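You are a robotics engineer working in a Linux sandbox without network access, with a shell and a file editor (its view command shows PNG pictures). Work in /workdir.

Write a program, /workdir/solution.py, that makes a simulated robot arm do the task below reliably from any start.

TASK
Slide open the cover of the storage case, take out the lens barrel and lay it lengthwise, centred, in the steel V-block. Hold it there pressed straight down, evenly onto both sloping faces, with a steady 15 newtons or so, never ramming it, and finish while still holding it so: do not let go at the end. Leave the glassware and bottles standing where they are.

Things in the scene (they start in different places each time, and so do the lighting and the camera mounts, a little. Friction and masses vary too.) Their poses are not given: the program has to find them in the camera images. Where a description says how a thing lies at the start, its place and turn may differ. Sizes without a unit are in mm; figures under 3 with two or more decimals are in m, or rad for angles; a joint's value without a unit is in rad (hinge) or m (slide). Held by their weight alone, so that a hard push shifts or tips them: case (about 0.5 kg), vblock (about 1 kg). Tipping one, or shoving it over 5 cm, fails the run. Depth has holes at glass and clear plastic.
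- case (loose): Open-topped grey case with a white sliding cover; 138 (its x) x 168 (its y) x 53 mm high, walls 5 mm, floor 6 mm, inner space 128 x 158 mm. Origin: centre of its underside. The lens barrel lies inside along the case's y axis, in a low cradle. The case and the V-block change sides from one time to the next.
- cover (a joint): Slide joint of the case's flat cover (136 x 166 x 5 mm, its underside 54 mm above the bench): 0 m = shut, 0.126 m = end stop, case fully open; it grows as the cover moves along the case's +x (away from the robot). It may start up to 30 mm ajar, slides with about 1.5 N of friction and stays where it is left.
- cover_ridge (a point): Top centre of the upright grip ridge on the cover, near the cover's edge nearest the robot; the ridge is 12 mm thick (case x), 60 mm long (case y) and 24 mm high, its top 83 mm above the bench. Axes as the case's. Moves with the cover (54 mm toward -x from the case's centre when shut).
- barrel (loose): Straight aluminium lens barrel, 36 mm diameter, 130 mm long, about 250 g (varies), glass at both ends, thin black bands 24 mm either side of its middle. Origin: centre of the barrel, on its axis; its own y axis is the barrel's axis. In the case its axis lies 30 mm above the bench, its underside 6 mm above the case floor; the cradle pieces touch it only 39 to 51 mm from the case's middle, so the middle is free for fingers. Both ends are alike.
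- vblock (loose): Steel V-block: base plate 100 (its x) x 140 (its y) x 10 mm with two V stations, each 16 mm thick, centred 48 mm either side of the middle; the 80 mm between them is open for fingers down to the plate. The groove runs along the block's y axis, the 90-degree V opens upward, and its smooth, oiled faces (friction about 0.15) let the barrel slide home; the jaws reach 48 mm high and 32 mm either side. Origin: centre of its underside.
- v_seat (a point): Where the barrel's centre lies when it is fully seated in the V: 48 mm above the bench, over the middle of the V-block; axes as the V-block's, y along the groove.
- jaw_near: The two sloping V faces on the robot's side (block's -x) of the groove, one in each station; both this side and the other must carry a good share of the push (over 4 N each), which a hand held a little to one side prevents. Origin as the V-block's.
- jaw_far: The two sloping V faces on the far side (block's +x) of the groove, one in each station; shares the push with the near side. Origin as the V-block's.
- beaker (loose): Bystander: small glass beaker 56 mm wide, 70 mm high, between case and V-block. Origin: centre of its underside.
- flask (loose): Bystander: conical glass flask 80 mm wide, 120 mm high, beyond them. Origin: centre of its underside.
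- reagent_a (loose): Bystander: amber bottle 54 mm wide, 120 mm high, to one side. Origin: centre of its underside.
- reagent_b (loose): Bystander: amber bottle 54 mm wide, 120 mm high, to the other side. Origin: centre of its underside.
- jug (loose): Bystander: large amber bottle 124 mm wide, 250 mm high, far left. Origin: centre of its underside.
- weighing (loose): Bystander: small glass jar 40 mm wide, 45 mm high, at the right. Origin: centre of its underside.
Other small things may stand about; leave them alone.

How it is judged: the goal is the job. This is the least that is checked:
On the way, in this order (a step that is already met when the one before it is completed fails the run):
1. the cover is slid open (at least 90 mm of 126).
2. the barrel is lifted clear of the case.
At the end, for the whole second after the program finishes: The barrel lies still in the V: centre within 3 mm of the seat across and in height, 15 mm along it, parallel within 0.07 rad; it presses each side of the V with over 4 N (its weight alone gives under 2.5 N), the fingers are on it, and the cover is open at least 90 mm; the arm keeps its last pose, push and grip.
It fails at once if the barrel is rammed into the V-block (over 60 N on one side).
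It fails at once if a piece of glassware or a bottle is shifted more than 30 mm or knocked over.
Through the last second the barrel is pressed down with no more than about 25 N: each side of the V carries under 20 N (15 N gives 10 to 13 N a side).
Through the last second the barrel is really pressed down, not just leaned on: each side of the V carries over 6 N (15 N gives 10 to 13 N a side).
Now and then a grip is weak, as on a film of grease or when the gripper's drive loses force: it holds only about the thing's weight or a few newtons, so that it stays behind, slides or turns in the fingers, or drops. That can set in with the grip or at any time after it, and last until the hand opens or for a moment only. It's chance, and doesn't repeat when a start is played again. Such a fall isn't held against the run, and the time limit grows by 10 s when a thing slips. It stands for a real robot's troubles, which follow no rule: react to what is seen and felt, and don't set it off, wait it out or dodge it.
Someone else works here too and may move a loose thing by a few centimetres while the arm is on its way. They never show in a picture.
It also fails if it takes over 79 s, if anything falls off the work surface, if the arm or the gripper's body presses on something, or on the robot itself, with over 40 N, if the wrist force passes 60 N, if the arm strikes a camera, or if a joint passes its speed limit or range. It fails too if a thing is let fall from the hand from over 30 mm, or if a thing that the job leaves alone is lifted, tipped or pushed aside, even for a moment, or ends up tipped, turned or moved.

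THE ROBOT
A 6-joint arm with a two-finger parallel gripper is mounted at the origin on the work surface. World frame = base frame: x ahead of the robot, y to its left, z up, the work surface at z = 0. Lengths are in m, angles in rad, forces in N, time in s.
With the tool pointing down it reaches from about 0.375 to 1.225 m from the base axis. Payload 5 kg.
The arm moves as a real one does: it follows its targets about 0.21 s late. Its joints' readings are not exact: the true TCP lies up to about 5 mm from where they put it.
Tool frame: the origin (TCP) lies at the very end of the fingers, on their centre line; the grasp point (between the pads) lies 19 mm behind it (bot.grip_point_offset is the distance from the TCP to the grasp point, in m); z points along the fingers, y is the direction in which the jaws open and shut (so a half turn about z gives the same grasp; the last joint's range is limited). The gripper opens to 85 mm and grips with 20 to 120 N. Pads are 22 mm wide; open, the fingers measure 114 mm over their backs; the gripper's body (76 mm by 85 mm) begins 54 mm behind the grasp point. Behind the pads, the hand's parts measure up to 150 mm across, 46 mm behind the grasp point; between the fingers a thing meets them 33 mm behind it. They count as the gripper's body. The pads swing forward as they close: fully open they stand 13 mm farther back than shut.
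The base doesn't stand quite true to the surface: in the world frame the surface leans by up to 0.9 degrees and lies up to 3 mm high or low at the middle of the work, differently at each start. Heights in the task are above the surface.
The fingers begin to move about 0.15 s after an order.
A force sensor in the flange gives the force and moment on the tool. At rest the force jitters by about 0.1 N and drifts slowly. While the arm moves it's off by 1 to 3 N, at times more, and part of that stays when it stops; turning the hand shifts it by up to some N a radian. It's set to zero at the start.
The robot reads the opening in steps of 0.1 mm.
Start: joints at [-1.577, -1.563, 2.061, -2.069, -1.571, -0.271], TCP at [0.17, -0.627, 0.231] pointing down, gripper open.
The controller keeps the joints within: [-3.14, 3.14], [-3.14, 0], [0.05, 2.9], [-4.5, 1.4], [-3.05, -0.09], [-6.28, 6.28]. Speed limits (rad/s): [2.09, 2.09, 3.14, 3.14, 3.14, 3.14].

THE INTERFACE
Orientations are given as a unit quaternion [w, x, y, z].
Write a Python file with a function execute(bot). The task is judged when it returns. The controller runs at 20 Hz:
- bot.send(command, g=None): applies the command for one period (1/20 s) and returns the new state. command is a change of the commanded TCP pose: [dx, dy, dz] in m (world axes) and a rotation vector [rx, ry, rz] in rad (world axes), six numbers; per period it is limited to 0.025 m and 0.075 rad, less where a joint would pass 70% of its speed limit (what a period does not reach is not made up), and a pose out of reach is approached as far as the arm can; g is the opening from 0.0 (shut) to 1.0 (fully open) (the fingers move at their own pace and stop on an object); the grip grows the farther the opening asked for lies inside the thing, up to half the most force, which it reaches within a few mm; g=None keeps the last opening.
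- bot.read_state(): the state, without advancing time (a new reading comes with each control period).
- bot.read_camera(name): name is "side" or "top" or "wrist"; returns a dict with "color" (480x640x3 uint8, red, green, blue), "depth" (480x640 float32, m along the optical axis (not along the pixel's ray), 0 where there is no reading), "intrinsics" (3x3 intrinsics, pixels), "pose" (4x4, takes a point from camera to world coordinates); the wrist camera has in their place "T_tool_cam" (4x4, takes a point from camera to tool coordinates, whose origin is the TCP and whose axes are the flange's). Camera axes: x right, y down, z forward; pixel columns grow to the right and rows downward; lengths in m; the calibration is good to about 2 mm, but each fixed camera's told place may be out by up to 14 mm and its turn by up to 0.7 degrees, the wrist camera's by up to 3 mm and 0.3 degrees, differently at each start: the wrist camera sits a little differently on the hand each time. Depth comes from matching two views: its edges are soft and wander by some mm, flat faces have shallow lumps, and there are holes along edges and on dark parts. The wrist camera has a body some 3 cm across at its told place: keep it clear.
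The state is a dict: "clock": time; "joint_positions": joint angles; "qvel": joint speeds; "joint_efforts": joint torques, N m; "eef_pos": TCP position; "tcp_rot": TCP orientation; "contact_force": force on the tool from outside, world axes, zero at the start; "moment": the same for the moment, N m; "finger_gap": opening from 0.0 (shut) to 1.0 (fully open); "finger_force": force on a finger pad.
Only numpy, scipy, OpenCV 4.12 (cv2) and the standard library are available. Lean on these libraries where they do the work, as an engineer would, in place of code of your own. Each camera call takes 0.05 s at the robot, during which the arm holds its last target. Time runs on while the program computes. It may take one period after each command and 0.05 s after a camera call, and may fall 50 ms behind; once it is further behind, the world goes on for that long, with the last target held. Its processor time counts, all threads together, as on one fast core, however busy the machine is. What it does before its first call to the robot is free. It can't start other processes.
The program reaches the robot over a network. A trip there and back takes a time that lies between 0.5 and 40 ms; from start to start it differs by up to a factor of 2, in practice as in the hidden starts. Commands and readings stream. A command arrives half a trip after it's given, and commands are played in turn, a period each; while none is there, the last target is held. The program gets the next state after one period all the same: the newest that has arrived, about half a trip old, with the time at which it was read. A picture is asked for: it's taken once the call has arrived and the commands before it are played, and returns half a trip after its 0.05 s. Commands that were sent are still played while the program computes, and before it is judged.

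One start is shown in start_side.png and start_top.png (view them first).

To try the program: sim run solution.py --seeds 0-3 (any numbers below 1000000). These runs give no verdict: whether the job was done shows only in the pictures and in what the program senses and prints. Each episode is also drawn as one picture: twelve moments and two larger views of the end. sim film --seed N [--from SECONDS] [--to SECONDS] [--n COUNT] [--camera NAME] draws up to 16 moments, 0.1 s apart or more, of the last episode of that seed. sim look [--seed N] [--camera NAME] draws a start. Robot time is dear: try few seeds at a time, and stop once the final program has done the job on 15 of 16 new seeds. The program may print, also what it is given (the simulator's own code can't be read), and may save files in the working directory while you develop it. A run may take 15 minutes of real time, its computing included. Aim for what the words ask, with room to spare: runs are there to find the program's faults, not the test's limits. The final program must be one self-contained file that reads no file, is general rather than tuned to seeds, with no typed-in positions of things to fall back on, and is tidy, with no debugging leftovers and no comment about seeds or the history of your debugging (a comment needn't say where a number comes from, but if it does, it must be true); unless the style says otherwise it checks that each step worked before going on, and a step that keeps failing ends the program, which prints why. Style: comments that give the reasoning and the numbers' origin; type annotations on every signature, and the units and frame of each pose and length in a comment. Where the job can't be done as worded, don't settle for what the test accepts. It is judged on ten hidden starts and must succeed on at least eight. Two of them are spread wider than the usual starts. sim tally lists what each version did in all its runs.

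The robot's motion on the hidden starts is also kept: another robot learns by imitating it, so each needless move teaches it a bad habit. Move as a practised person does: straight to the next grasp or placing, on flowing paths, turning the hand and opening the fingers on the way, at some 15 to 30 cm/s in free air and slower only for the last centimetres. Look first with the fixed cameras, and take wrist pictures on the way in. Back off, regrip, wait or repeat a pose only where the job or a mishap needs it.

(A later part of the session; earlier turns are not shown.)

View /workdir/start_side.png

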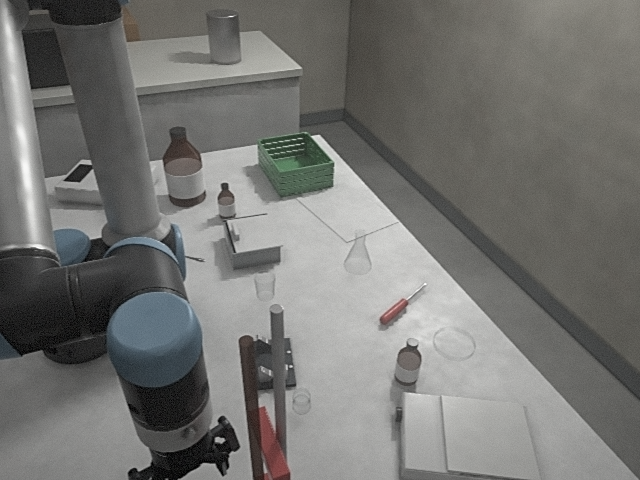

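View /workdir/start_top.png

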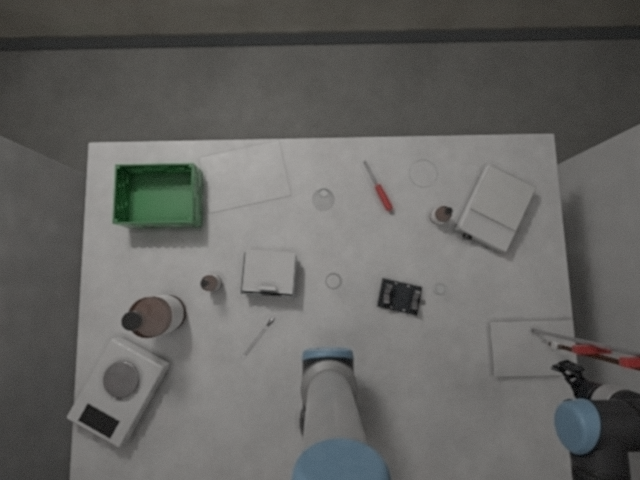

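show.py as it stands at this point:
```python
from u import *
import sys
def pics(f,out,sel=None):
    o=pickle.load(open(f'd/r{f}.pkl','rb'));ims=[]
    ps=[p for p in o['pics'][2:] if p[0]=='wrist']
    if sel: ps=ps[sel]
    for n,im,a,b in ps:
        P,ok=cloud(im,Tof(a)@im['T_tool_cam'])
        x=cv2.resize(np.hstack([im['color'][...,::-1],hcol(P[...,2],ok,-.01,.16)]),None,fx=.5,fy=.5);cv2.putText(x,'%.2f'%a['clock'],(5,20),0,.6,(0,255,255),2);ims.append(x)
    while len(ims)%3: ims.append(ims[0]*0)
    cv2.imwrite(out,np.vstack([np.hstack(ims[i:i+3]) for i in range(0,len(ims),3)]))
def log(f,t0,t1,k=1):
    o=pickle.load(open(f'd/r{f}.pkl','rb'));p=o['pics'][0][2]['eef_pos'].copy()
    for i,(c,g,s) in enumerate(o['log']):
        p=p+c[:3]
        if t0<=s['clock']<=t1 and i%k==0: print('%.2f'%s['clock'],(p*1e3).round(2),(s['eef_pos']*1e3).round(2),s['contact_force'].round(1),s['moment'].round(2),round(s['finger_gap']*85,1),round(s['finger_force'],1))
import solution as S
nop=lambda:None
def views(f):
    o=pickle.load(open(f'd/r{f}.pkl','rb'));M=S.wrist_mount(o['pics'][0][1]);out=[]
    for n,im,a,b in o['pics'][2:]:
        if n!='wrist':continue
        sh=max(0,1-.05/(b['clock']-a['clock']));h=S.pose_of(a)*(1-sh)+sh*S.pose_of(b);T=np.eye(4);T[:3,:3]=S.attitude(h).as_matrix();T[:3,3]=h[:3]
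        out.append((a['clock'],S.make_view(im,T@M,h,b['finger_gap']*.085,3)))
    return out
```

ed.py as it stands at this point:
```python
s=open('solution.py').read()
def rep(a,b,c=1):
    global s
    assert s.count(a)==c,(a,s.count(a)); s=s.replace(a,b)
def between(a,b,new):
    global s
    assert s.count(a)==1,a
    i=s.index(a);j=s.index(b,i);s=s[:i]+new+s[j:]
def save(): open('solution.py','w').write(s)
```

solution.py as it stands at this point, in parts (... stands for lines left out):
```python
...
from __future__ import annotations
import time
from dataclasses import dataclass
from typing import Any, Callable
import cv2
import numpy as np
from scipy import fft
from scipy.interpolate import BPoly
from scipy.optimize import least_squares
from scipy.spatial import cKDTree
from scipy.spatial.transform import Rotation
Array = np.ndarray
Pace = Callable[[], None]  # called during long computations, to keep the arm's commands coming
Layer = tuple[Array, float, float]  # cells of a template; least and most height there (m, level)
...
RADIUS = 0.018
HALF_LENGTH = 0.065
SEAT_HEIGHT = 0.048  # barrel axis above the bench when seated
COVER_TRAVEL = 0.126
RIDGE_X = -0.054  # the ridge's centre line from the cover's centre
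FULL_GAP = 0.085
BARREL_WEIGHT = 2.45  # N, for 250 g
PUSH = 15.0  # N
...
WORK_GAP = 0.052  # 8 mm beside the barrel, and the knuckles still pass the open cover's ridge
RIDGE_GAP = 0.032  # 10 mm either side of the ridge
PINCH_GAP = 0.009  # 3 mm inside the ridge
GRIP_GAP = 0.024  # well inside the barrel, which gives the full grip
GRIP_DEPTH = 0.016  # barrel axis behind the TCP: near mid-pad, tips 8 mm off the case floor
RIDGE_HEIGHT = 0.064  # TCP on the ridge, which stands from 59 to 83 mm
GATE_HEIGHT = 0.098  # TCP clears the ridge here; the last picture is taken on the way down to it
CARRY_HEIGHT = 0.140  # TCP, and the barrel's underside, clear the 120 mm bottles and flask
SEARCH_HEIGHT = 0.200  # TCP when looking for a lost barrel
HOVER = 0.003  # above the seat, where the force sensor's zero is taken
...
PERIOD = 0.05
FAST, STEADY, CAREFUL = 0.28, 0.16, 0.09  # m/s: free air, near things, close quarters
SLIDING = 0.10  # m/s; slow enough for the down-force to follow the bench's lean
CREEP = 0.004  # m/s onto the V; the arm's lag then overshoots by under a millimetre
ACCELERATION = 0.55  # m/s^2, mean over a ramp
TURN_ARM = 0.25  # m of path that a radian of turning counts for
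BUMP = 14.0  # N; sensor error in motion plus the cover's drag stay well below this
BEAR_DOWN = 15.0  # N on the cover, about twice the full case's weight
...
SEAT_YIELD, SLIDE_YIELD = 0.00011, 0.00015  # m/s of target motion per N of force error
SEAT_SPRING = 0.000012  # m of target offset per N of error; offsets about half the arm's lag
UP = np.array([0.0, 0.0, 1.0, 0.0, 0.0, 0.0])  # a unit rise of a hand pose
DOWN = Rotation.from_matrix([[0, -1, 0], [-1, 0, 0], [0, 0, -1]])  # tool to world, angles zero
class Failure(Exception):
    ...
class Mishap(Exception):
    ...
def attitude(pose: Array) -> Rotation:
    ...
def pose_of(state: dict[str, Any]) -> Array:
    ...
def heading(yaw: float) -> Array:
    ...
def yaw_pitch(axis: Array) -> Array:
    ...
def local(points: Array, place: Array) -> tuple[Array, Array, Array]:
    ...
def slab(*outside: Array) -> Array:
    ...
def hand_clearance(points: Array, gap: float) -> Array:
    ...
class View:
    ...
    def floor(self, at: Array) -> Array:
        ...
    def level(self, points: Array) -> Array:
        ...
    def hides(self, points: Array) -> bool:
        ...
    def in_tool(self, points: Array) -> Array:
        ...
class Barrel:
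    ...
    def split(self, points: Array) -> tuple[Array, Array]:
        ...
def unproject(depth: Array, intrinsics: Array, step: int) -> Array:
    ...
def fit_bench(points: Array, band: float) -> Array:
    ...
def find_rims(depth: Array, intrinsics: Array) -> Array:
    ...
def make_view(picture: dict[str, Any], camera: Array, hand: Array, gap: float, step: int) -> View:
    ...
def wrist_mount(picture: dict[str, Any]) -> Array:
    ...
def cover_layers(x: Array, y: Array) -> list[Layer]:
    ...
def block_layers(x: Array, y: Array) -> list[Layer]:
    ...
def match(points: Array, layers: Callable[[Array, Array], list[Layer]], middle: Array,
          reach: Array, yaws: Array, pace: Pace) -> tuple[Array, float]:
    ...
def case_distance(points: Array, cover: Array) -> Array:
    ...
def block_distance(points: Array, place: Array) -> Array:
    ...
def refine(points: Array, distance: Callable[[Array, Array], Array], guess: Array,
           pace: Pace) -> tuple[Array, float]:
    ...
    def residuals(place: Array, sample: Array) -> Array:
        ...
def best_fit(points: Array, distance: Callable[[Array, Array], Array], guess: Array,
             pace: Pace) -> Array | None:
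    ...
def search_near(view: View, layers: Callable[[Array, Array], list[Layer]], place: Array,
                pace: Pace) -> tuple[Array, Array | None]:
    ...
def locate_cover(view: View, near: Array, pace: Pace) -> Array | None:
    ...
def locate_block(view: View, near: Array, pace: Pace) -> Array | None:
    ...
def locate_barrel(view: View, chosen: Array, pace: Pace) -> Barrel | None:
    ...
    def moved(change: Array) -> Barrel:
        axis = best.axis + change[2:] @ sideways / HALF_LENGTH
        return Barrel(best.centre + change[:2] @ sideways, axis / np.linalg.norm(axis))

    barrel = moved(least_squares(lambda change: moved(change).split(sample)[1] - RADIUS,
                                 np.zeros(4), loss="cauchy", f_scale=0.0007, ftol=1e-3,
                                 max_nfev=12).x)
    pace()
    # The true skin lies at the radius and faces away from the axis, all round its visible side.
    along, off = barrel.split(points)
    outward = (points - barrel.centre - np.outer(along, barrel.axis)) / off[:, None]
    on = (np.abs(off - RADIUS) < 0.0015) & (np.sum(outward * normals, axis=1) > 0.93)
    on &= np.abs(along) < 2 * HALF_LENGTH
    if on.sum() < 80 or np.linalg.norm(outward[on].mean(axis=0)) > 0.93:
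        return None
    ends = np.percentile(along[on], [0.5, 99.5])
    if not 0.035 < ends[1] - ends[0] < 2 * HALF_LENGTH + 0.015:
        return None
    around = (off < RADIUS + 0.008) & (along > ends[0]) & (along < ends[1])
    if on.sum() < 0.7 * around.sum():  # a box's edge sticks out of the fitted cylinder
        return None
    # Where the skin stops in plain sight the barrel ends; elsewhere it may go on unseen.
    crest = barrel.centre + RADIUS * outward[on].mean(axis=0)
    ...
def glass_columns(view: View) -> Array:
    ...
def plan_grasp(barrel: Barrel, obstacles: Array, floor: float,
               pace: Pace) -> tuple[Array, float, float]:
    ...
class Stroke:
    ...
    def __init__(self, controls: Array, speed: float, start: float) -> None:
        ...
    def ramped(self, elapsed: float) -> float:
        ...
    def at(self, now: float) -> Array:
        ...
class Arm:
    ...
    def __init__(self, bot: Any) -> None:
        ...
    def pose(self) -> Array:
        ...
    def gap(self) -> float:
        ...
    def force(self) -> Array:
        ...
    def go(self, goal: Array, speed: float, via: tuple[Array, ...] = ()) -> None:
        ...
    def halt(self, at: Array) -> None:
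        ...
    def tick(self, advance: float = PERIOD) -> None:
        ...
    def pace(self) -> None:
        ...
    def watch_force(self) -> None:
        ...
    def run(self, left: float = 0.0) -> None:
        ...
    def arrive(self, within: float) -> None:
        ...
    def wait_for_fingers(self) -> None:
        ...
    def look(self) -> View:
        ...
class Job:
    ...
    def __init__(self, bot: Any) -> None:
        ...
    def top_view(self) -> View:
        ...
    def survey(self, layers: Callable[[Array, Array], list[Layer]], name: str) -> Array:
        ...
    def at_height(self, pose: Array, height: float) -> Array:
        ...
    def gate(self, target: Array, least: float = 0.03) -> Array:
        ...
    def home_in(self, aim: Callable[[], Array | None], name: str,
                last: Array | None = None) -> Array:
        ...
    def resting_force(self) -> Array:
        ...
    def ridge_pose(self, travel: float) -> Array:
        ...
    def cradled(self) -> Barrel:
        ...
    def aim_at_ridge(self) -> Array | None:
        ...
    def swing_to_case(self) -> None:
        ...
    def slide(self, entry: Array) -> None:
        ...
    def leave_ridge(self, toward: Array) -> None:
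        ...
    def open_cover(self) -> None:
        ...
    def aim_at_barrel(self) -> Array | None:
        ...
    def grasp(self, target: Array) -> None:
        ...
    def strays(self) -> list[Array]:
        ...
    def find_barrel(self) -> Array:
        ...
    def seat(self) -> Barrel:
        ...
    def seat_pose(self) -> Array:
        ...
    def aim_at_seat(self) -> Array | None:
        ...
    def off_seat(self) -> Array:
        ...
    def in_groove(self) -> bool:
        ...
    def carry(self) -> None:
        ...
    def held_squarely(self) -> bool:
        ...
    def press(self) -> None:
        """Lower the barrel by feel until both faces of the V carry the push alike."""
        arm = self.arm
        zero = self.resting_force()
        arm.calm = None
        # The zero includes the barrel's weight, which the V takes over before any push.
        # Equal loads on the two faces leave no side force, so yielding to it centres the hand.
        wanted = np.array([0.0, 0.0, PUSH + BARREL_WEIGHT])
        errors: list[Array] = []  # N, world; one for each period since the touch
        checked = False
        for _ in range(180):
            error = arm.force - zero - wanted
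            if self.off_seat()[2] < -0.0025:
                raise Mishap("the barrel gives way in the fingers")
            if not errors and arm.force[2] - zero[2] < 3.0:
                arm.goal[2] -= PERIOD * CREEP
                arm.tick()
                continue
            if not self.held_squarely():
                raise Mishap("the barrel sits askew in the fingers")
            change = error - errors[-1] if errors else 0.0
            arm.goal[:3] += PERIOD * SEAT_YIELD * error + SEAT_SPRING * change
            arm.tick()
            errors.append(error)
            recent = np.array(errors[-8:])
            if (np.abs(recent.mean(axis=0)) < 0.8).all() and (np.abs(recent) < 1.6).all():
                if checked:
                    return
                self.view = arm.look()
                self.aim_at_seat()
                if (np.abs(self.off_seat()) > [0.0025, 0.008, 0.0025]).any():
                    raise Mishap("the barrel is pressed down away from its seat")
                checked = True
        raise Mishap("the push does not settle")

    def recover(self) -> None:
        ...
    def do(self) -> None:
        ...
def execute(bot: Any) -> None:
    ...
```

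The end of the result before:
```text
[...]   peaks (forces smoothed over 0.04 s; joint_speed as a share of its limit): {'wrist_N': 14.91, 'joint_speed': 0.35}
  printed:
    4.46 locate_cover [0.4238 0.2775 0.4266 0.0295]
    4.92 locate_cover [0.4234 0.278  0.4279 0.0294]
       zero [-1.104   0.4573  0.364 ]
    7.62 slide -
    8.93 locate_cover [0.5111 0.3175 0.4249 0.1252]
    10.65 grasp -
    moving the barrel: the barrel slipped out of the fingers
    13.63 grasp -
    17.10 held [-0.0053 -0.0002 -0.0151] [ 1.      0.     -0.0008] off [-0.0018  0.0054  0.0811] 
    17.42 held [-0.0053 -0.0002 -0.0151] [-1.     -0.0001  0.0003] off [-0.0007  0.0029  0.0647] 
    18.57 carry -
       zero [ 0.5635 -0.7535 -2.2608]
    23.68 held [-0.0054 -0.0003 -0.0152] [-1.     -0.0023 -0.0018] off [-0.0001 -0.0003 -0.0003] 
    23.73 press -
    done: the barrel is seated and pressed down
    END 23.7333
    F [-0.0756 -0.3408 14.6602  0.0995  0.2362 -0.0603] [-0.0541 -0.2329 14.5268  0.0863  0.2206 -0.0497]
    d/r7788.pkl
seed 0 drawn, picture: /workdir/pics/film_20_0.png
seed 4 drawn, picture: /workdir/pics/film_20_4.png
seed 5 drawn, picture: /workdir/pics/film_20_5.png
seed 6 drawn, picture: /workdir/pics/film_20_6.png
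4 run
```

```bash
cd /workdir; python3 -c "
from show import *
log(35,16.3,21,2);print();log(7788,10.5,11.6,1);print();log(5232,10.6,11.6,1);pics(7788,'a.png')"
```

View /workdir/pics/film_20_5.png

View /workdir/a.png

```text
16.36 [ 494.82 -241.13   38.56] [ 494.7  -241.01   39.28] [-1.   1.2 -2.1] [0.05 0.01 0.  ] 34.2 59.9
16.46 [ 494.82 -241.13   38.16] [ 494.69 -241.01   38.88] [-0.7  1.2 -2. ] [ 0.06  0.01 -0.01] 34.2 59.9
16.56 [ 494.82 -241.13   37.76] [ 494.69 -241.01   38.48] [-0.5  1.5 -1.8] [ 0.06  0.01 -0.01] 34.2 59.9
16.66 [ 494.82 -241.13   37.36] [ 494.69 -241.01   38.08] [-0.1  1.6 -1.9] [ 0.06 -0.01 -0.02] 34.2 59.9
16.76 [ 494.82 -241.13   36.96] [ 494.69 -241.01   37.68] [ 0.2  1.7 -2.1] [ 0.06 -0.01 -0.01] 34.2 59.8
16.86 [ 494.82 -241.13   36.56] [ 494.77 -241.06   37.34] [0.5 1.7 0.3] [ 0.11 -0.1   0.05] 34.2 60.0
16.96 [ 494.81 -241.12   36.3 ] [ 494.88 -241.16   37.12] [-4.3  4.8 12.2] [0.99 1.05 0.08] 34.2 61.2
17.06 [ 494.72 -241.05   36.4 ] [ 495.08 -241.34   37.03] [-5.3  5.9 17.3] [1.28 1.34 0.02] 34.2 61.8
17.16 [ 494.66 -240.99   36.47] [ 495.16 -241.42   37.01] [-5.8  6.3 18.9] [1.36 1.39 0.02] 34.2 61.9
17.26 [ 494.6  -240.95   36.49] [ 495.14 -241.41   37.02] [-4.1  5.1 16.7] [1.08 1.04 0.03] 34.2 61.8
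17.36 [ 494.58 -240.93   36.46] [ 495.12 -241.39   37.05] [-2.6  4.3 13.9] [0.75 0.58 0.04] 34.2 61.5
17.46 [ 494.57 -240.91   36.41] [ 495.11 -241.38   37.05] [-2.   3.5 13.2] [0.61 0.37 0.05] 34.2 61.4
17.56 [ 494.56 -240.89   36.39] [ 495.11 -241.38   37.05] [-1.5  3.6 13.7] [0.62 0.38 0.04] 34.2 61.4
17.66 [ 494.54 -240.87   36.38] [ 495.11 -241.38   37.04] [-1.8  4.  14.2] [0.65 0.43 0.04] 34.2 61.4
17.76 [ 494.52 -240.84   36.36] [ 495.11 -241.37   37.03] [-1.8  3.8 14.6] [0.64 0.44 0.04] 34.2 61.4
17.86 [ 494.51 -240.82   36.36] [ 495.11 -241.36   37.03] [-1.8  3.6 14.5] [0.61 0.39 0.03] 34.2 61.4
17.96 [ 494.49 -240.8    36.34] [ 495.11 -241.36   37.03] [-1.3  3.5 14.1] [0.55 0.32 0.04] 34.2 61.4
18.06 [ 494.48 -240.78   36.32] [ 495.11 -241.35   37.03] [-1.3  3.4 14.4] [0.52 0.29 0.05] 34.2 61.4
18.16 [ 494.47 -240.76   36.31] [ 495.11 -241.35   37.03] [-1.4  3.5 14.1] [0.52 0.28 0.03] 34.2 61.4
18.26 [ 494.45 -240.74   36.3 ] [ 495.11 -241.34   37.02] [-1.1  3.2 14.6] [0.5  0.26 0.04] 34.2 61.5
18.36 [ 494.45 -240.73   36.28] [ 495.11 -241.33   37.02] [-1.   3.2 14.4] [0.48 0.25 0.04] 34.2 61.5
18.46 [ 494.44 -240.71   36.28] [ 495.11 -241.33   37.02] [-1.2  3.  14.8] [0.47 0.23 0.04] 34.2 61.5
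18.56 [ 494.43 -240.7    36.27] [ 495.11 -241.32   37.02] [-1.   2.9 14.8] [0.46 0.21 0.05] 34.2 61.5
18.66 [ 494.42 -240.68   36.25] [ 495.11 -241.32   37.02] [-0.9  3.  14.4] [0.44 0.18 0.05] 34.2 61.5
18.76 [ 494.41 -240.67   36.24] [ 495.11 -241.31   37.02] [-0.8  3.1 14.9] [0.43 0.18 0.05] 34.2 61.5
18.86 [ 494.41 -240.66   36.24] [ 495.11 -241.3    37.01] [-1.   2.8 15.2] [0.43 0.18 0.07] 34.2 61.5
18.96 [ 494.4  -240.64   36.23] [ 495.11 -241.3    37.01] [-0.9  2.7 14.6] [0.42 0.16 0.05] 34.2 61.5
19.06 [ 494.39 -240.63   36.22] [ 495.11 -241.29   37.01] [-0.6  2.9 14.8] [0.41 0.14 0.05] 34.2 61.5
19.16 [ 494.38 -240.62   36.21] [ 495.11 -241.29   37.01] [-0.9  2.9 15.4] [0.4  0.12 0.05] 34.2 61.5
19.26 [ 494.37 -240.61   36.21] [ 495.11 -241.28   37.01] [-0.7  2.8 15. ] [0.38 0.12 0.04] 34.2 61.5
19.36 [ 494.36 -240.59   36.2 ] [ 495.11 -241.28   37.01] [-0.7  2.7 14.8] [0.35 0.09 0.05] 34.2 61.5
19.46 [ 494.36 -240.59   36.19] [ 495.11 -241.28   37.01] [-0.8  2.9 14.9] [0.34 0.08 0.06] 34.2 61.5
19.56 [ 494.35 -240.57   36.18] [ 495.11 -241.28   37.01] [-0.5  2.4 15.2] [0.34 0.09 0.05] 34.2 61.5
19.66 [ 494.35 -240.57   36.18] [ 495.11 -241.27   37.  ] [-0.7  2.5 15.3] [0.31 0.07 0.05] 34.2 61.6
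19.76 [ 494.34 -240.55   36.17] [ 495.11 -241.27   37.  ] [-0.5  2.5 14.9] [0.3  0.08 0.06] 34.2 61.6
19.86 [ 494.34 -240.54   36.16] [ 495.11 -241.27   37.  ] [-0.6  2.5 15.2] [0.27 0.07 0.05] 34.2 61.6
19.96 [ 494.33 -240.53   36.16] [ 495.11 -241.27   37.  ] [-0.7  2.3 15.3] [0.26 0.07 0.06] 34.2 61.6
20.06 [ 494.33 -240.53   36.15] [ 495.11 -241.27   37.  ] [-0.7  2.1 15.1] [0.24 0.07 0.06] 34.2 61.6
20.16 [ 494.32 -240.52   36.15] [ 495.11 -241.27   37.  ] [-0.6  2.2 15.5] [0.22 0.06 0.05] 34.2 61.6
20.32 [ 494.32 -240.52   36.15] [ 495.11 -241.27   37.  ] [-0.5  2.2 15.4] [0.21 0.05 0.05] 34.2 61.6
20.43 [ 494.32 -240.52   36.15] [ 495.11 -241.26   37.  ] [-0.3  2.1 15.4] [0.22 0.06 0.05] 34.2 61.6
20.52 [ 494.33 -240.52   36.15] [ 495.11 -241.26   37.  ] [-0.3  2.2 15.1] [0.21 0.05 0.05] 34.2 61.6
20.62 [ 494.33 -240.52   36.15] [ 495.11 -241.27   37.  ] [-0.4  2.2 15.4] [0.21 0.06 0.06] 34.2 61.6
20.73 [ 494.33 -240.52   36.15] [ 495.11 -241.27   37.  ] [-0.5  2.2 15.4] [0.21 0.06 0.05] 34.2 61.6
20.82 [ 494.33 -240.52   36.15] [ 495.11 -241.27   37.  ] [-0.3  2.2 15.4] [0.2  0.07 0.05] 34.2 61.6
20.93 [ 494.33 -240.52   36.15] [ 495.11 -241.26   37.  ] [-0.4  2.  15.4] [0.21 0.06 0.05] 34.2 61.6

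10.50 [401.47 255.89  23.77] [401.43 255.87  24.2 ] [-1.   0.3  0.6] [0.01 0.03 0.  ] 48.5 0.0
10.55 [401.47 255.89  23.77] [401.45 255.88  24.02] [-1.1  0.3  0.5] [0.02 0.04 0.  ] 41.3 0.0
10.60 [401.47 255.89  23.77] [401.48 255.89  23.93] [-9.  -1.3 21.7] [-0.37  2.34 -0.02] 34.3 51.3
10.65 [401.47 255.89  23.77] [401.75 255.96  24.09] [-5.6 -0.6 13.1] [-0.22  1.35  0.04] 34.1 58.4
10.70 [401.47 255.89  23.89] [401.76 255.96  24.08] [-6.1 -0.5 13.9] [-0.26  1.43  0.04] 34.1 58.4
10.75 [401.48 255.88  24.7 ] [401.76 255.96  24.08] [-6.4 -1.  14.1] [-0.28  1.48  0.03] 34.1 58.4
10.80 [401.48 255.87  26.81] [401.74 255.96  24.07] [-1.5  0.8  3.6] [ 0.12 -0.02 -0.02] 34.1 59.7
10.85 [401.49 255.85  30.7 ] [401.63 255.93  24.15] [-1.1  0.3 -1.4] [0.   0.04 0.  ] 34.3 48.1
10.90 [401.5  255.82  36.67] [401.39 255.86  24.59] [-1.4 -0.2 -0.7] [ 0.01 -0.01  0.02] 35.4 12.5
10.95 [401.52 255.78  44.77] [401.32 255.83  25.96] [-2.  -0.  -1.4] [0.02 0.03 0.02] 35.5 9.6
11.00 [401.54 255.73  54.84] [401.29 255.79  28.55] [-0.7  0.1 -1. ] [ 0.02 -0.01  0.  ] 35.5 9.0
11.05 [401.57 255.67  66.51] [401.29 255.75  32.65] [-1.6  0.1 -1.8] [-0.   -0.03  0.01] 35.5 8.2
11.10 [401.6  255.61  79.25] [401.35 255.73  38.48] [-1.8  0.1 -0.8] [-0.01  0.03  0.02] 35.2 1.2
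11.15 [401.63 255.54  92.39] [401.55 255.73  46.13] [0.6 0.9 0.4] [ 0.01 -0.02 -0.03] 29.7 1.4
11.20 [401.63 255.54  92.39] [401.73 255.73  55.37] [ 0.8 -0.1 -1. ] [ 0.01 -0.   -0.01] 24.3 0.0
11.25 [401.63 255.54  92.39] [401.95 255.73  65.79] [-0.5  0.   0.2] [ 0.01  0.   -0.01] 24.0 0.0
11.30 [401.63 255.54  92.39] [402.32 255.79  75.27] [-1.7 -0.6  1.7] [ 0.01 -0.    0.02] 24.0 0.0
11.35 [401.63 255.54  92.39] [402.45 255.79  82.01] [-0.6  0.2  1.7] [-0.01  0.    0.03] 27.6 0.0
11.40 [401.63 255.54  92.39] [402.33 255.75  86.28] [-1.2  0.3  1.2] [-0.    0.03  0.01] 34.8 0.0
11.45 [401.63 255.54  92.39] [402.15 255.7   88.85] [-0.9  0.4  0.8] [ 0.01  0.02 -0.01] 42.2 0.0
11.50 [401.63 255.54  92.39] [401.98 255.65  90.34] [-0.8  0.3  0.3] [ 0.01  0.02 -0.01] 49.6 0.0
11.55 [401.63 255.54  92.39] [401.86 255.61  91.22] [-0.7  0.3  0.3] [ 0.01 -0.01  0.  ] 51.9 0.0
11.60 [401.63 255.54  92.39] [401.77 255.59  91.72] [-0.9  0.1 -0.3] [-0.   -0.01  0.  ] 52.0 0.0

10.63 [466.27 205.66  21.96] [466.53 205.68  22.22] [-0.6 -1.9  9.9] [-0.18  0.89  0.  ] 34.1 58.7
10.68 [466.27 205.66  21.96] [466.53 205.68  22.22] [-0.6 -1.7 10. ] [-0.19  0.89  0.01] 34.1 58.7
10.73 [466.27 205.66  22.07] [466.53 205.68  22.22] [-1.  -1.9  9.8] [-0.2   0.91  0.01] 34.1 58.7
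10.78 [466.27 205.66  22.88] [466.53 205.68  22.22] [ 2.6 -1.   3.8] [ 0.08 -0.08 -0.06] 34.1 59.8
10.83 [466.27 205.64  24.99] [466.53 205.69  22.19] [ 2.6 -1.   3.7] [ 0.03 -0.1  -0.05] 34.1 59.6
10.88 [466.26 205.61  28.88] [466.33 205.67  22.19] [ 2.6 -0.9 -0.9] [ 0.01 -0.13  0.01] 35.4 14.0
10.93 [466.24 205.57  34.84] [466.18 205.64  22.61] [ 2.7 -1.5 -1.6] [-0.04 -0.1   0.01] 35.5 7.2
10.98 [466.22 205.52  42.94] [466.13 205.62  23.84] [ 3.1 -1.5 -1.9] [-0.07 -0.11  0.  ] 35.6 6.6
11.03 [466.19 205.45  53.01] [466.08 205.58  26.2 ] [ 2.8 -1.7 -1.9] [-0.06 -0.11 -0.  ] 35.6 6.3
11.08 [466.16 205.37  64.69] [466.05 205.53  30.03] [ 2.4 -2.  -3.2] [-0.06 -0.08 -0.  ] 35.5 5.9
11.13 [466.13 205.28  77.43] [466.06 205.5   35.57] [ 2.  -1.9 -1.3] [-0.05 -0.06 -0.  ] 35.5 3.1
11.18 [466.1  205.19  90.58] [466.16 205.47  42.9 ] [ 1.9 -0.9 -1.3] [-0.04 -0.06  0.01] 31.9 2.1
11.23 [466.07 205.1  103.44] [466.31 205.42  51.91] [ 2.  -0.4 -1.3] [-0.06 -0.09  0.  ] 24.8 0.0
11.28 [466.07 205.1  103.44] [466.45 205.37  62.29] [ 2.  -1.3 -1.2] [-0.04 -0.09  0.01] 24.1 0.0
11.33 [466.07 205.1  103.44] [466.62 205.32  73.63] [ 1.2 -1.5 -0.3] [-0.06 -0.05 -0.01] 24.0 0.0
11.38 [466.07 205.1  103.44] [466.94 205.3   84.11] [ 2.3 -1.4  1.6] [-0.03 -0.11  0.01] 24.0 0.0
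11.43 [466.07 205.1  103.44] [467.05 205.28  91.69] [ 3.1 -1.6 -0.1] [-0.03 -0.11  0.  ] 26.4 0.0
11.48 [466.07 205.1  103.44] [466.9  205.24  96.52] [ 2.3 -1.3 -0.3] [-0.06 -0.07  0.01] 33.6 0.0
11.53 [466.07 205.1  103.44] [466.68 205.2   99.42] [ 2.4 -1.3  0.8] [-0.04 -0.08 -0.  ] 40.9 0.0
11.58 [466.07 205.1  103.44] [466.48 205.17 101.12] [ 2.7 -1.  -0.2] [-0.04 -0.09  0.01] 48.4 0.0
```

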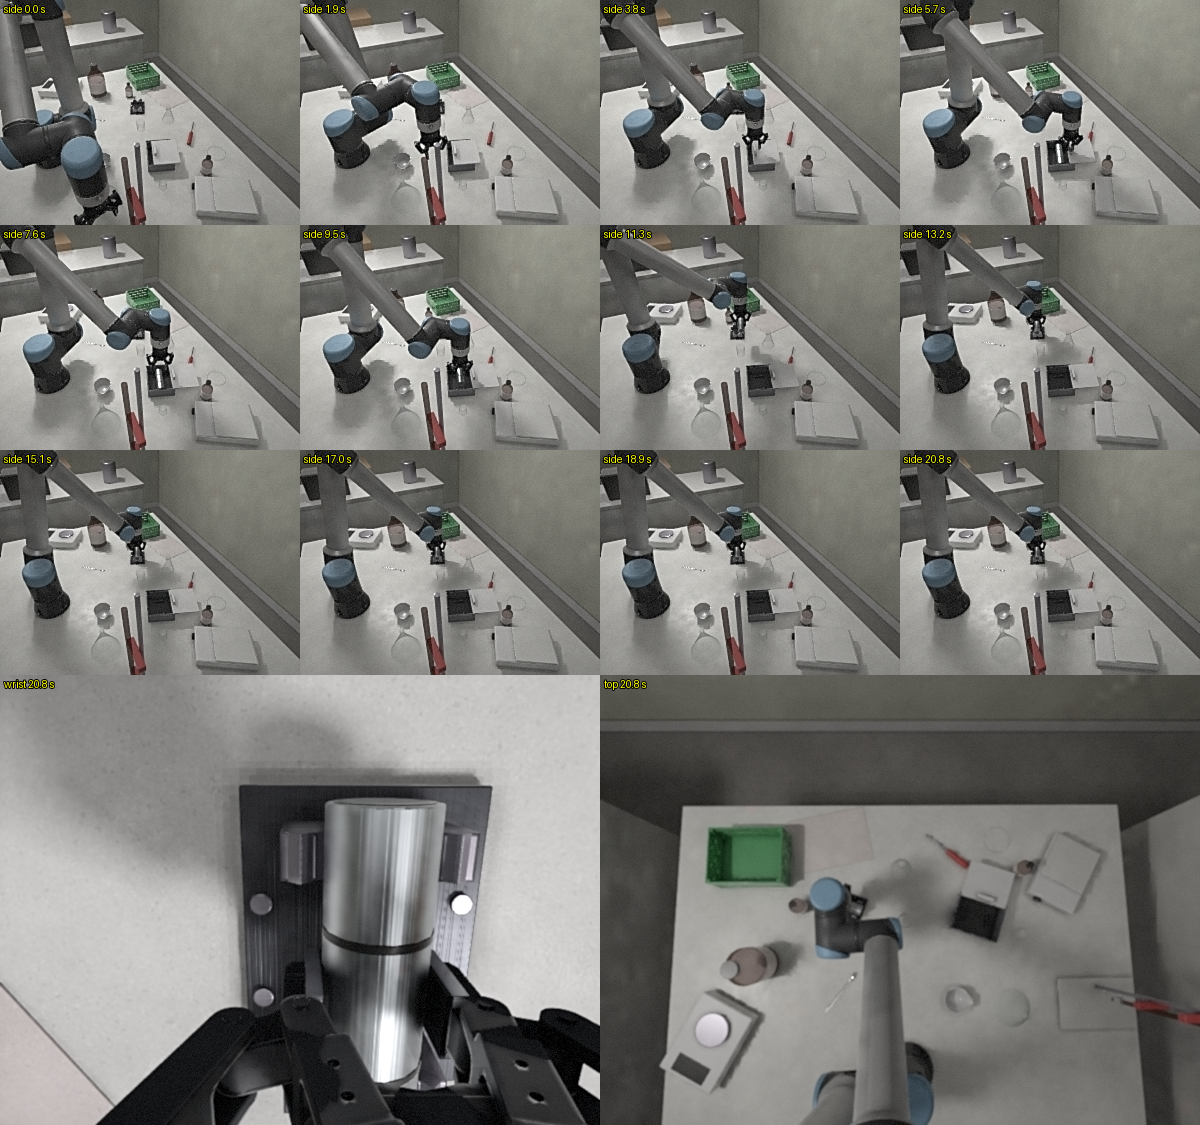

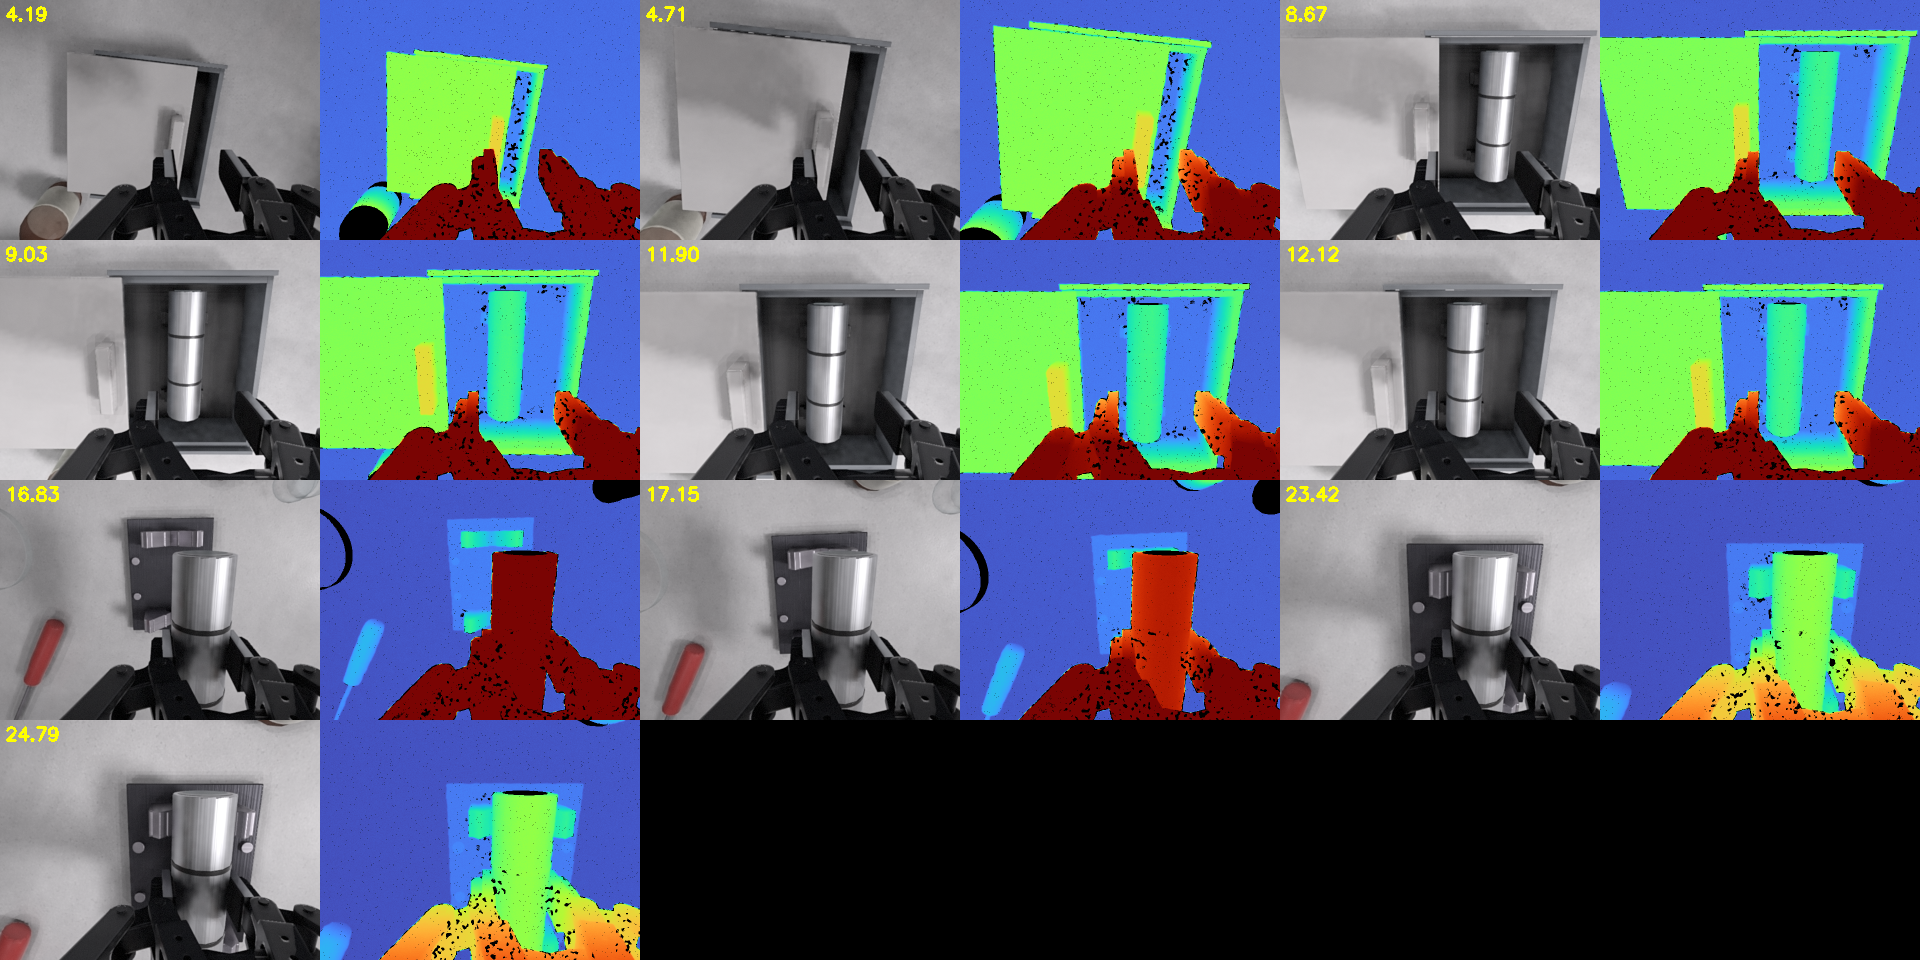

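```bash
cd /workdir; sim tally; python3 - <<'E'
from ed import *
rep("    ends = np.percentile(along[on], [0.5, 99.5])\n","    ends = np.percentile(along[on], [0.5, 99.5]) + [-0.002, 0.002]  # edge pixels were dropped\n")
rep("< 0.8).all() and (np.abs(recent) < 1.6)","< 1.1).all() and (np.abs(recent) < 1.8)")
save()
E
cat > drop.py <<'E'
_st={}
def HOOK(b,g):
    if not b.log: return g
    s=b.log[-1][2]
    if 'd' not in _st:
        _st['d']=DELAYS[int(abs(b.pics[1][1]['pose'][:3,3].sum())*1e6)%len(DELAYS)]
    if 't' not in _st and s['finger_force']>40 and s['finger_gap']>.35 and s['eef_pos'][2]>.04:_st['t']=s['clock']+_st['d']
    if 't' in _st and _st['t']<=s['clock']<_st['t']+.12:
        print('INJECT',s['clock'],s['eef_pos']);return .5
    return g
DELAYS=[0.1,.45,.7,.95,1.2,1.45,1.7]
E
cat solution.py tail.py drop.py > dev.py; sim run dev.py --seeds 7-12 | grep -v -e zero -e '^    F '
```

```text
version 1, probe.py: 6 runs, on seeds 0-5; peak wrist force 0 N, highest fall 0 mm, largest shift of a thing to be left alone 0 mm
version 2, per0.py: 2 runs, on seeds 0-1; peak wrist force 2 N, highest fall 0 mm, largest shift of a thing to be left alone 0 mm
version 3, dev.py: 2 runs, on seeds 0-1; peak wrist force 4 N, highest fall 0 mm, largest shift of a thing to be left alone 0 mm
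version 4, dev.py: 2 runs, on seeds 0-1; peak wrist force 16 N, highest fall 0 mm, largest shift of a thing to be left alone 0 mm
version 5, dev.py: 4 runs, on seeds 0-3; peak wrist force 22 N, highest fall 0 mm, largest shift of a thing to be left alone 0 mm
version 6, dev.py: 4 runs, on seeds 0,4-6; peak wrist force 19 N, highest fall 0 mm, largest shift of a thing to be left alone 0 mm
The program as it stands hasn't run.
seed 7: ran (21.58 s, 0.32 s of it while the program computed)
  peaks (forces smoothed over 0.04 s; joint_speed as a share of its limit): {'wrist_N': 16.27, 'joint_speed': 0.3}
  printed:
    3.25 locate_cover [ 0.498  -0.0893  0.1036  0.0131]
    3.62 locate_cover [ 0.4986 -0.088   0.1054  0.0131]
    6.42 slide -
    7.68 locate_cover [ 0.6101 -0.0767  0.106   0.1243]
    9.35 grasp -
    INJECT 11.3667 [0.5575 0.1161 0.1364]
    INJECT 11.4167 [0.5583 0.1195 0.1315]
    11.47 held [-0.0002 -0.0001 -0.015 ] [-1.      0.0001 -0.0009] off [-0.0038 -0.0003  0.0878] 
    INJECT 11.4667 [0.5591 0.1216 0.1263]
    moving the barrel: the barrel slipped out of the fingers
    14.12 grasp -
    14.63 held [-0.0007 -0.0001 -0.0152] [-1.     -0.0003 -0.0009] off [-0.0006  0.0025  0.002 ] 
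    14.98 carry -
    19.05 held [-0.0005 -0.     -0.0153] [ 1.     -0.0004  0.0031] off [-0.0001  0.0001 -0.0003] 
    19.10 press -
    done: the barrel is seated and pressed down
    END 19.1
    d/r7388.pkl
seed 8: stopped at 17.26 s: the force at the wrist passed 60 N (17.26 s, 0.56 s of it while the program computed)
  peaks (forces smoothed over 0.04 s; joint_speed as a share of its limit): {'wrist_N': 65.79, 'joint_speed': 0.4}
  printed:
    4.39 locate_cover [0.4586 0.2308 0.3901 0.0055]
    4.71 locate_cover [0.4595 0.2292 0.3851 0.0058]
    7.61 slide -
    8.88 locate_cover [0.5698 0.2752 0.3835 0.1246]
    10.59 grasp -
    INJECT 11.5917 [0.4569 0.2189 0.1353]
    INJECT 11.6417 [0.457  0.2149 0.1385]
    INJECT 11.6917 [0.4571 0.2091 0.1406]
    moving the barrel: the barrel slipped out of the fingers
    12.91 strays [array([0.4476, 0.2927])]
    moving the barrel: the hand met something
seed 9: ran (29.85 s, 0.38 s of it while the program computed)
  peaks (forces smoothed over 0.04 s; joint_speed as a share of its limit): {'wrist_N': 15.85, 'joint_speed': 0.25}; upsets: ['vblock was moved 22 mm at 11.4 s']
  printed:
    3.12 locate_cover [ 0.6038 -0.2636  0.389   0.025 ]
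    3.46 locate_cover [ 0.6039 -0.2627  0.3909  0.0252]
    6.21 slide -
    7.48 locate_cover [ 0.6964 -0.2259  0.3911  0.1236]
    9.26 grasp -
    INJECT 11.0083 [ 0.5902 -0.0995  0.1426]
    INJECT 11.0583 [ 0.5908 -0.0855  0.1425]
    INJECT 11.1083 [ 0.5914 -0.0716  0.1423]
    moving the barrel: the barrel slipped out of the fingers
    15.72 grasp -
    17.54 held [-0.025  -0.0001 -0.015 ] [-1.     -0.0012  0.003 ] off [0.036  0.006  0.0869] 
    18.07 held [-0.025  -0.0001 -0.015 ] [ 1.     -0.0001 -0.0025] off [0.0136 0.0026 0.0643] 
    19.23 carry -
    moving the barrel: the barrel sits askew in the fingers
    20.70 held [-0.025  -0.0002 -0.0151] [-1.     -0.0027 -0.0008] off [-0.0002 -0.0004 -0.0002] 
    22.32 grasp -
    22.91 held [-0.0005 -0.     -0.0158] [ 1.     -0.0003 -0.0011] off [-0.0009  0.0002  0.002 ] 
    23.16 carry -
    27.28 held [-0.0005 -0.     -0.0158] [-1.     -0.0006 -0.0009] off [-0.0002 -0.0001 -0.0003] 
    27.33 press -
    done: the barrel is seated and pressed down
    END 27.3333
    d/r2275.pkl
seed 10: ran (30.33 s, 0.37 s of it while the program computed)
  peaks (forces smoothed over 0.04 s; joint_speed as a share of its limit): {'wrist_N': 16.25, 'joint_speed': 0.34}
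  printed:
    4.18 locate_cover [ 0.4693  0.1584 -0.2304  0.0226]
    4.55 locate_cover [ 0.4692  0.1586 -0.2312  0.0227]
    7.25 slide -
    8.42 locate_cover [ 0.5692  0.1353 -0.2306  0.1256]
    10.08 grasp -
    INJECT 10.6833 [0.4483 0.1681 0.0608]
    INJECT 10.7333 [0.4485 0.1681 0.0723]
    INJECT 10.7833 [0.4487 0.168  0.0843]
    moving the barrel: the barrel slipped out of the fingers
    14.08 grasp -
    16.85 held [-0.0004 -0.0002 -0.015 ] [-1.     -0.0009 -0.0014] off [0.0017 0.0131 0.0938] 
    17.32 held [-0.0005 -0.0002 -0.015 ] [1.     0.0003 0.0013] off [0.0001 0.0037 0.0652] 
    18.47 carry -
    moving the barrel: the barrel gives way in the fingers
    22.43 held [-0.0009 -0.0002 -0.0168] [ 1.     -0.0006  0.0039] off [ 0.0001 -0.0006 -0.0003] 
    23.64 grasp -
    24.21 held [-0.0001 -0.0002 -0.0158] [-1.     -0.001  -0.0008] off [ 0.0001 -0.0003  0.0024] 
    24.46 carry -
    27.77 held [-0.0002 -0.0002 -0.0159] [1.     0.0013 0.0049] off [ 0.0001 -0.0001 -0.0002] 
    27.82 press -
    done: the barrel is seated and pressed down
    END 27.825
    d/r7805.pkl
seed 11: ran (29.31 s, 0.33 s of it while the program computed)
  peaks (forces smoothed over 0.04 s; joint_speed as a share of its limit): {'wrist_N': 19.15, 'joint_speed': 0.36}
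  printed:
    4.22 locate_cover [0.4389 0.1867 0.0489 0.0079]
    4.64 locate_cover [0.4391 0.187  0.0511 0.0079]
    7.54 slide -
    8.81 locate_cover [0.5564 0.1926 0.0503 0.1255]
    10.47 grasp -
    INJECT 11.725 [0.4394 0.1423 0.1366]
    INJECT 11.775 [0.4417 0.1306 0.1369]
    INJECT 11.825 [0.4442 0.1181 0.1371]
    moving the barrel: the barrel slipped out of the fingers
    15.18 grasp -
    17.29 held [-0.0004 -0.0001 -0.0077] [1.     0.002  0.0017] off [-0.0144 -0.0019  0.0744] 
    17.66 held [-0.0005 -0.     -0.0076] [-1.      0.     -0.0005] off [-0.0071 -0.001   0.0576] 
    18.71 carry -
    moving the barrel: the barrel sits askew in the fingers
    20.38 held [-0.0005 -0.     -0.0077] [-1.     -0.0005 -0.0012] off [ 0.0002 -0.0003 -0.0003] 
    21.74 grasp -
    22.31 held [-0.0002 -0.     -0.0155] [-1.     -0.0013 -0.0004] off [-0.0006  0.0002  0.0021] 
    22.56 carry -
    26.82 held [-0.0002 -0.     -0.0156] [1.     0.0004 0.0024] off [-0.0003 -0.     -0.0002] 
    26.88 press -
    done: the barrel is seated and pressed down
    END 26.875
    d/r8397.pkl
seed 12: ran (26.75 s, 0.28 s of it while the program computed)
  peaks (forces smoothed over 0.04 s; joint_speed as a share of its limit): {'wrist_N': 15.45, 'joint_speed': 0.34}
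  printed:
    3.40 locate_cover [ 0.5616 -0.1152  0.1922  0.0072]
    3.73 locate_cover [ 0.5612 -0.1159  0.1935  0.0071]
    6.67 slide -
    7.96 locate_cover [ 0.6764 -0.0945  0.1926  0.1245]
    9.73 grasp -
    INJECT 10.6833 [ 0.5576 -0.126   0.1324]
    INJECT 10.7333 [ 0.5573 -0.1236  0.1374]
    INJECT 10.7833 [ 0.5567 -0.1199  0.1409]
    moving the barrel: the barrel slipped out of the fingers
    14.86 grasp -
    17.58 held [-0.0004 -0.0001 -0.0152] [1.     0.0027 0.0011] off [-0.0042  0.009   0.087 ] 
    17.91 held [-0.0003 -0.0001 -0.0152] [1.     0.0034 0.001 ] off [-0.0039  0.0077  0.0647] 
    19.06 carry -
    24.24 held [-0.0001 -0.0001 -0.0152] [ 1.      0.0012 -0.0001] off [-0.0004  0.0001 -0.0003] 
    24.29 press -
    done: the barrel is seated and pressed down
    END 24.2917
    d/r8343.pkl
seed 7 drawn, picture: /workdir/pics/film_26_7.png
seed 8 drawn, picture: /workdir/pics/film_26_8.png
seed 9 drawn, picture: /workdir/pics/film_26_9.png
seed 10 drawn, picture: /workdir/pics/film_26_10.png
seed 11 drawn, picture: /workdir/pics/film_26_11.png
seed 12 drawn, picture: /workdir/pics/film_26_12.png
6 run
```

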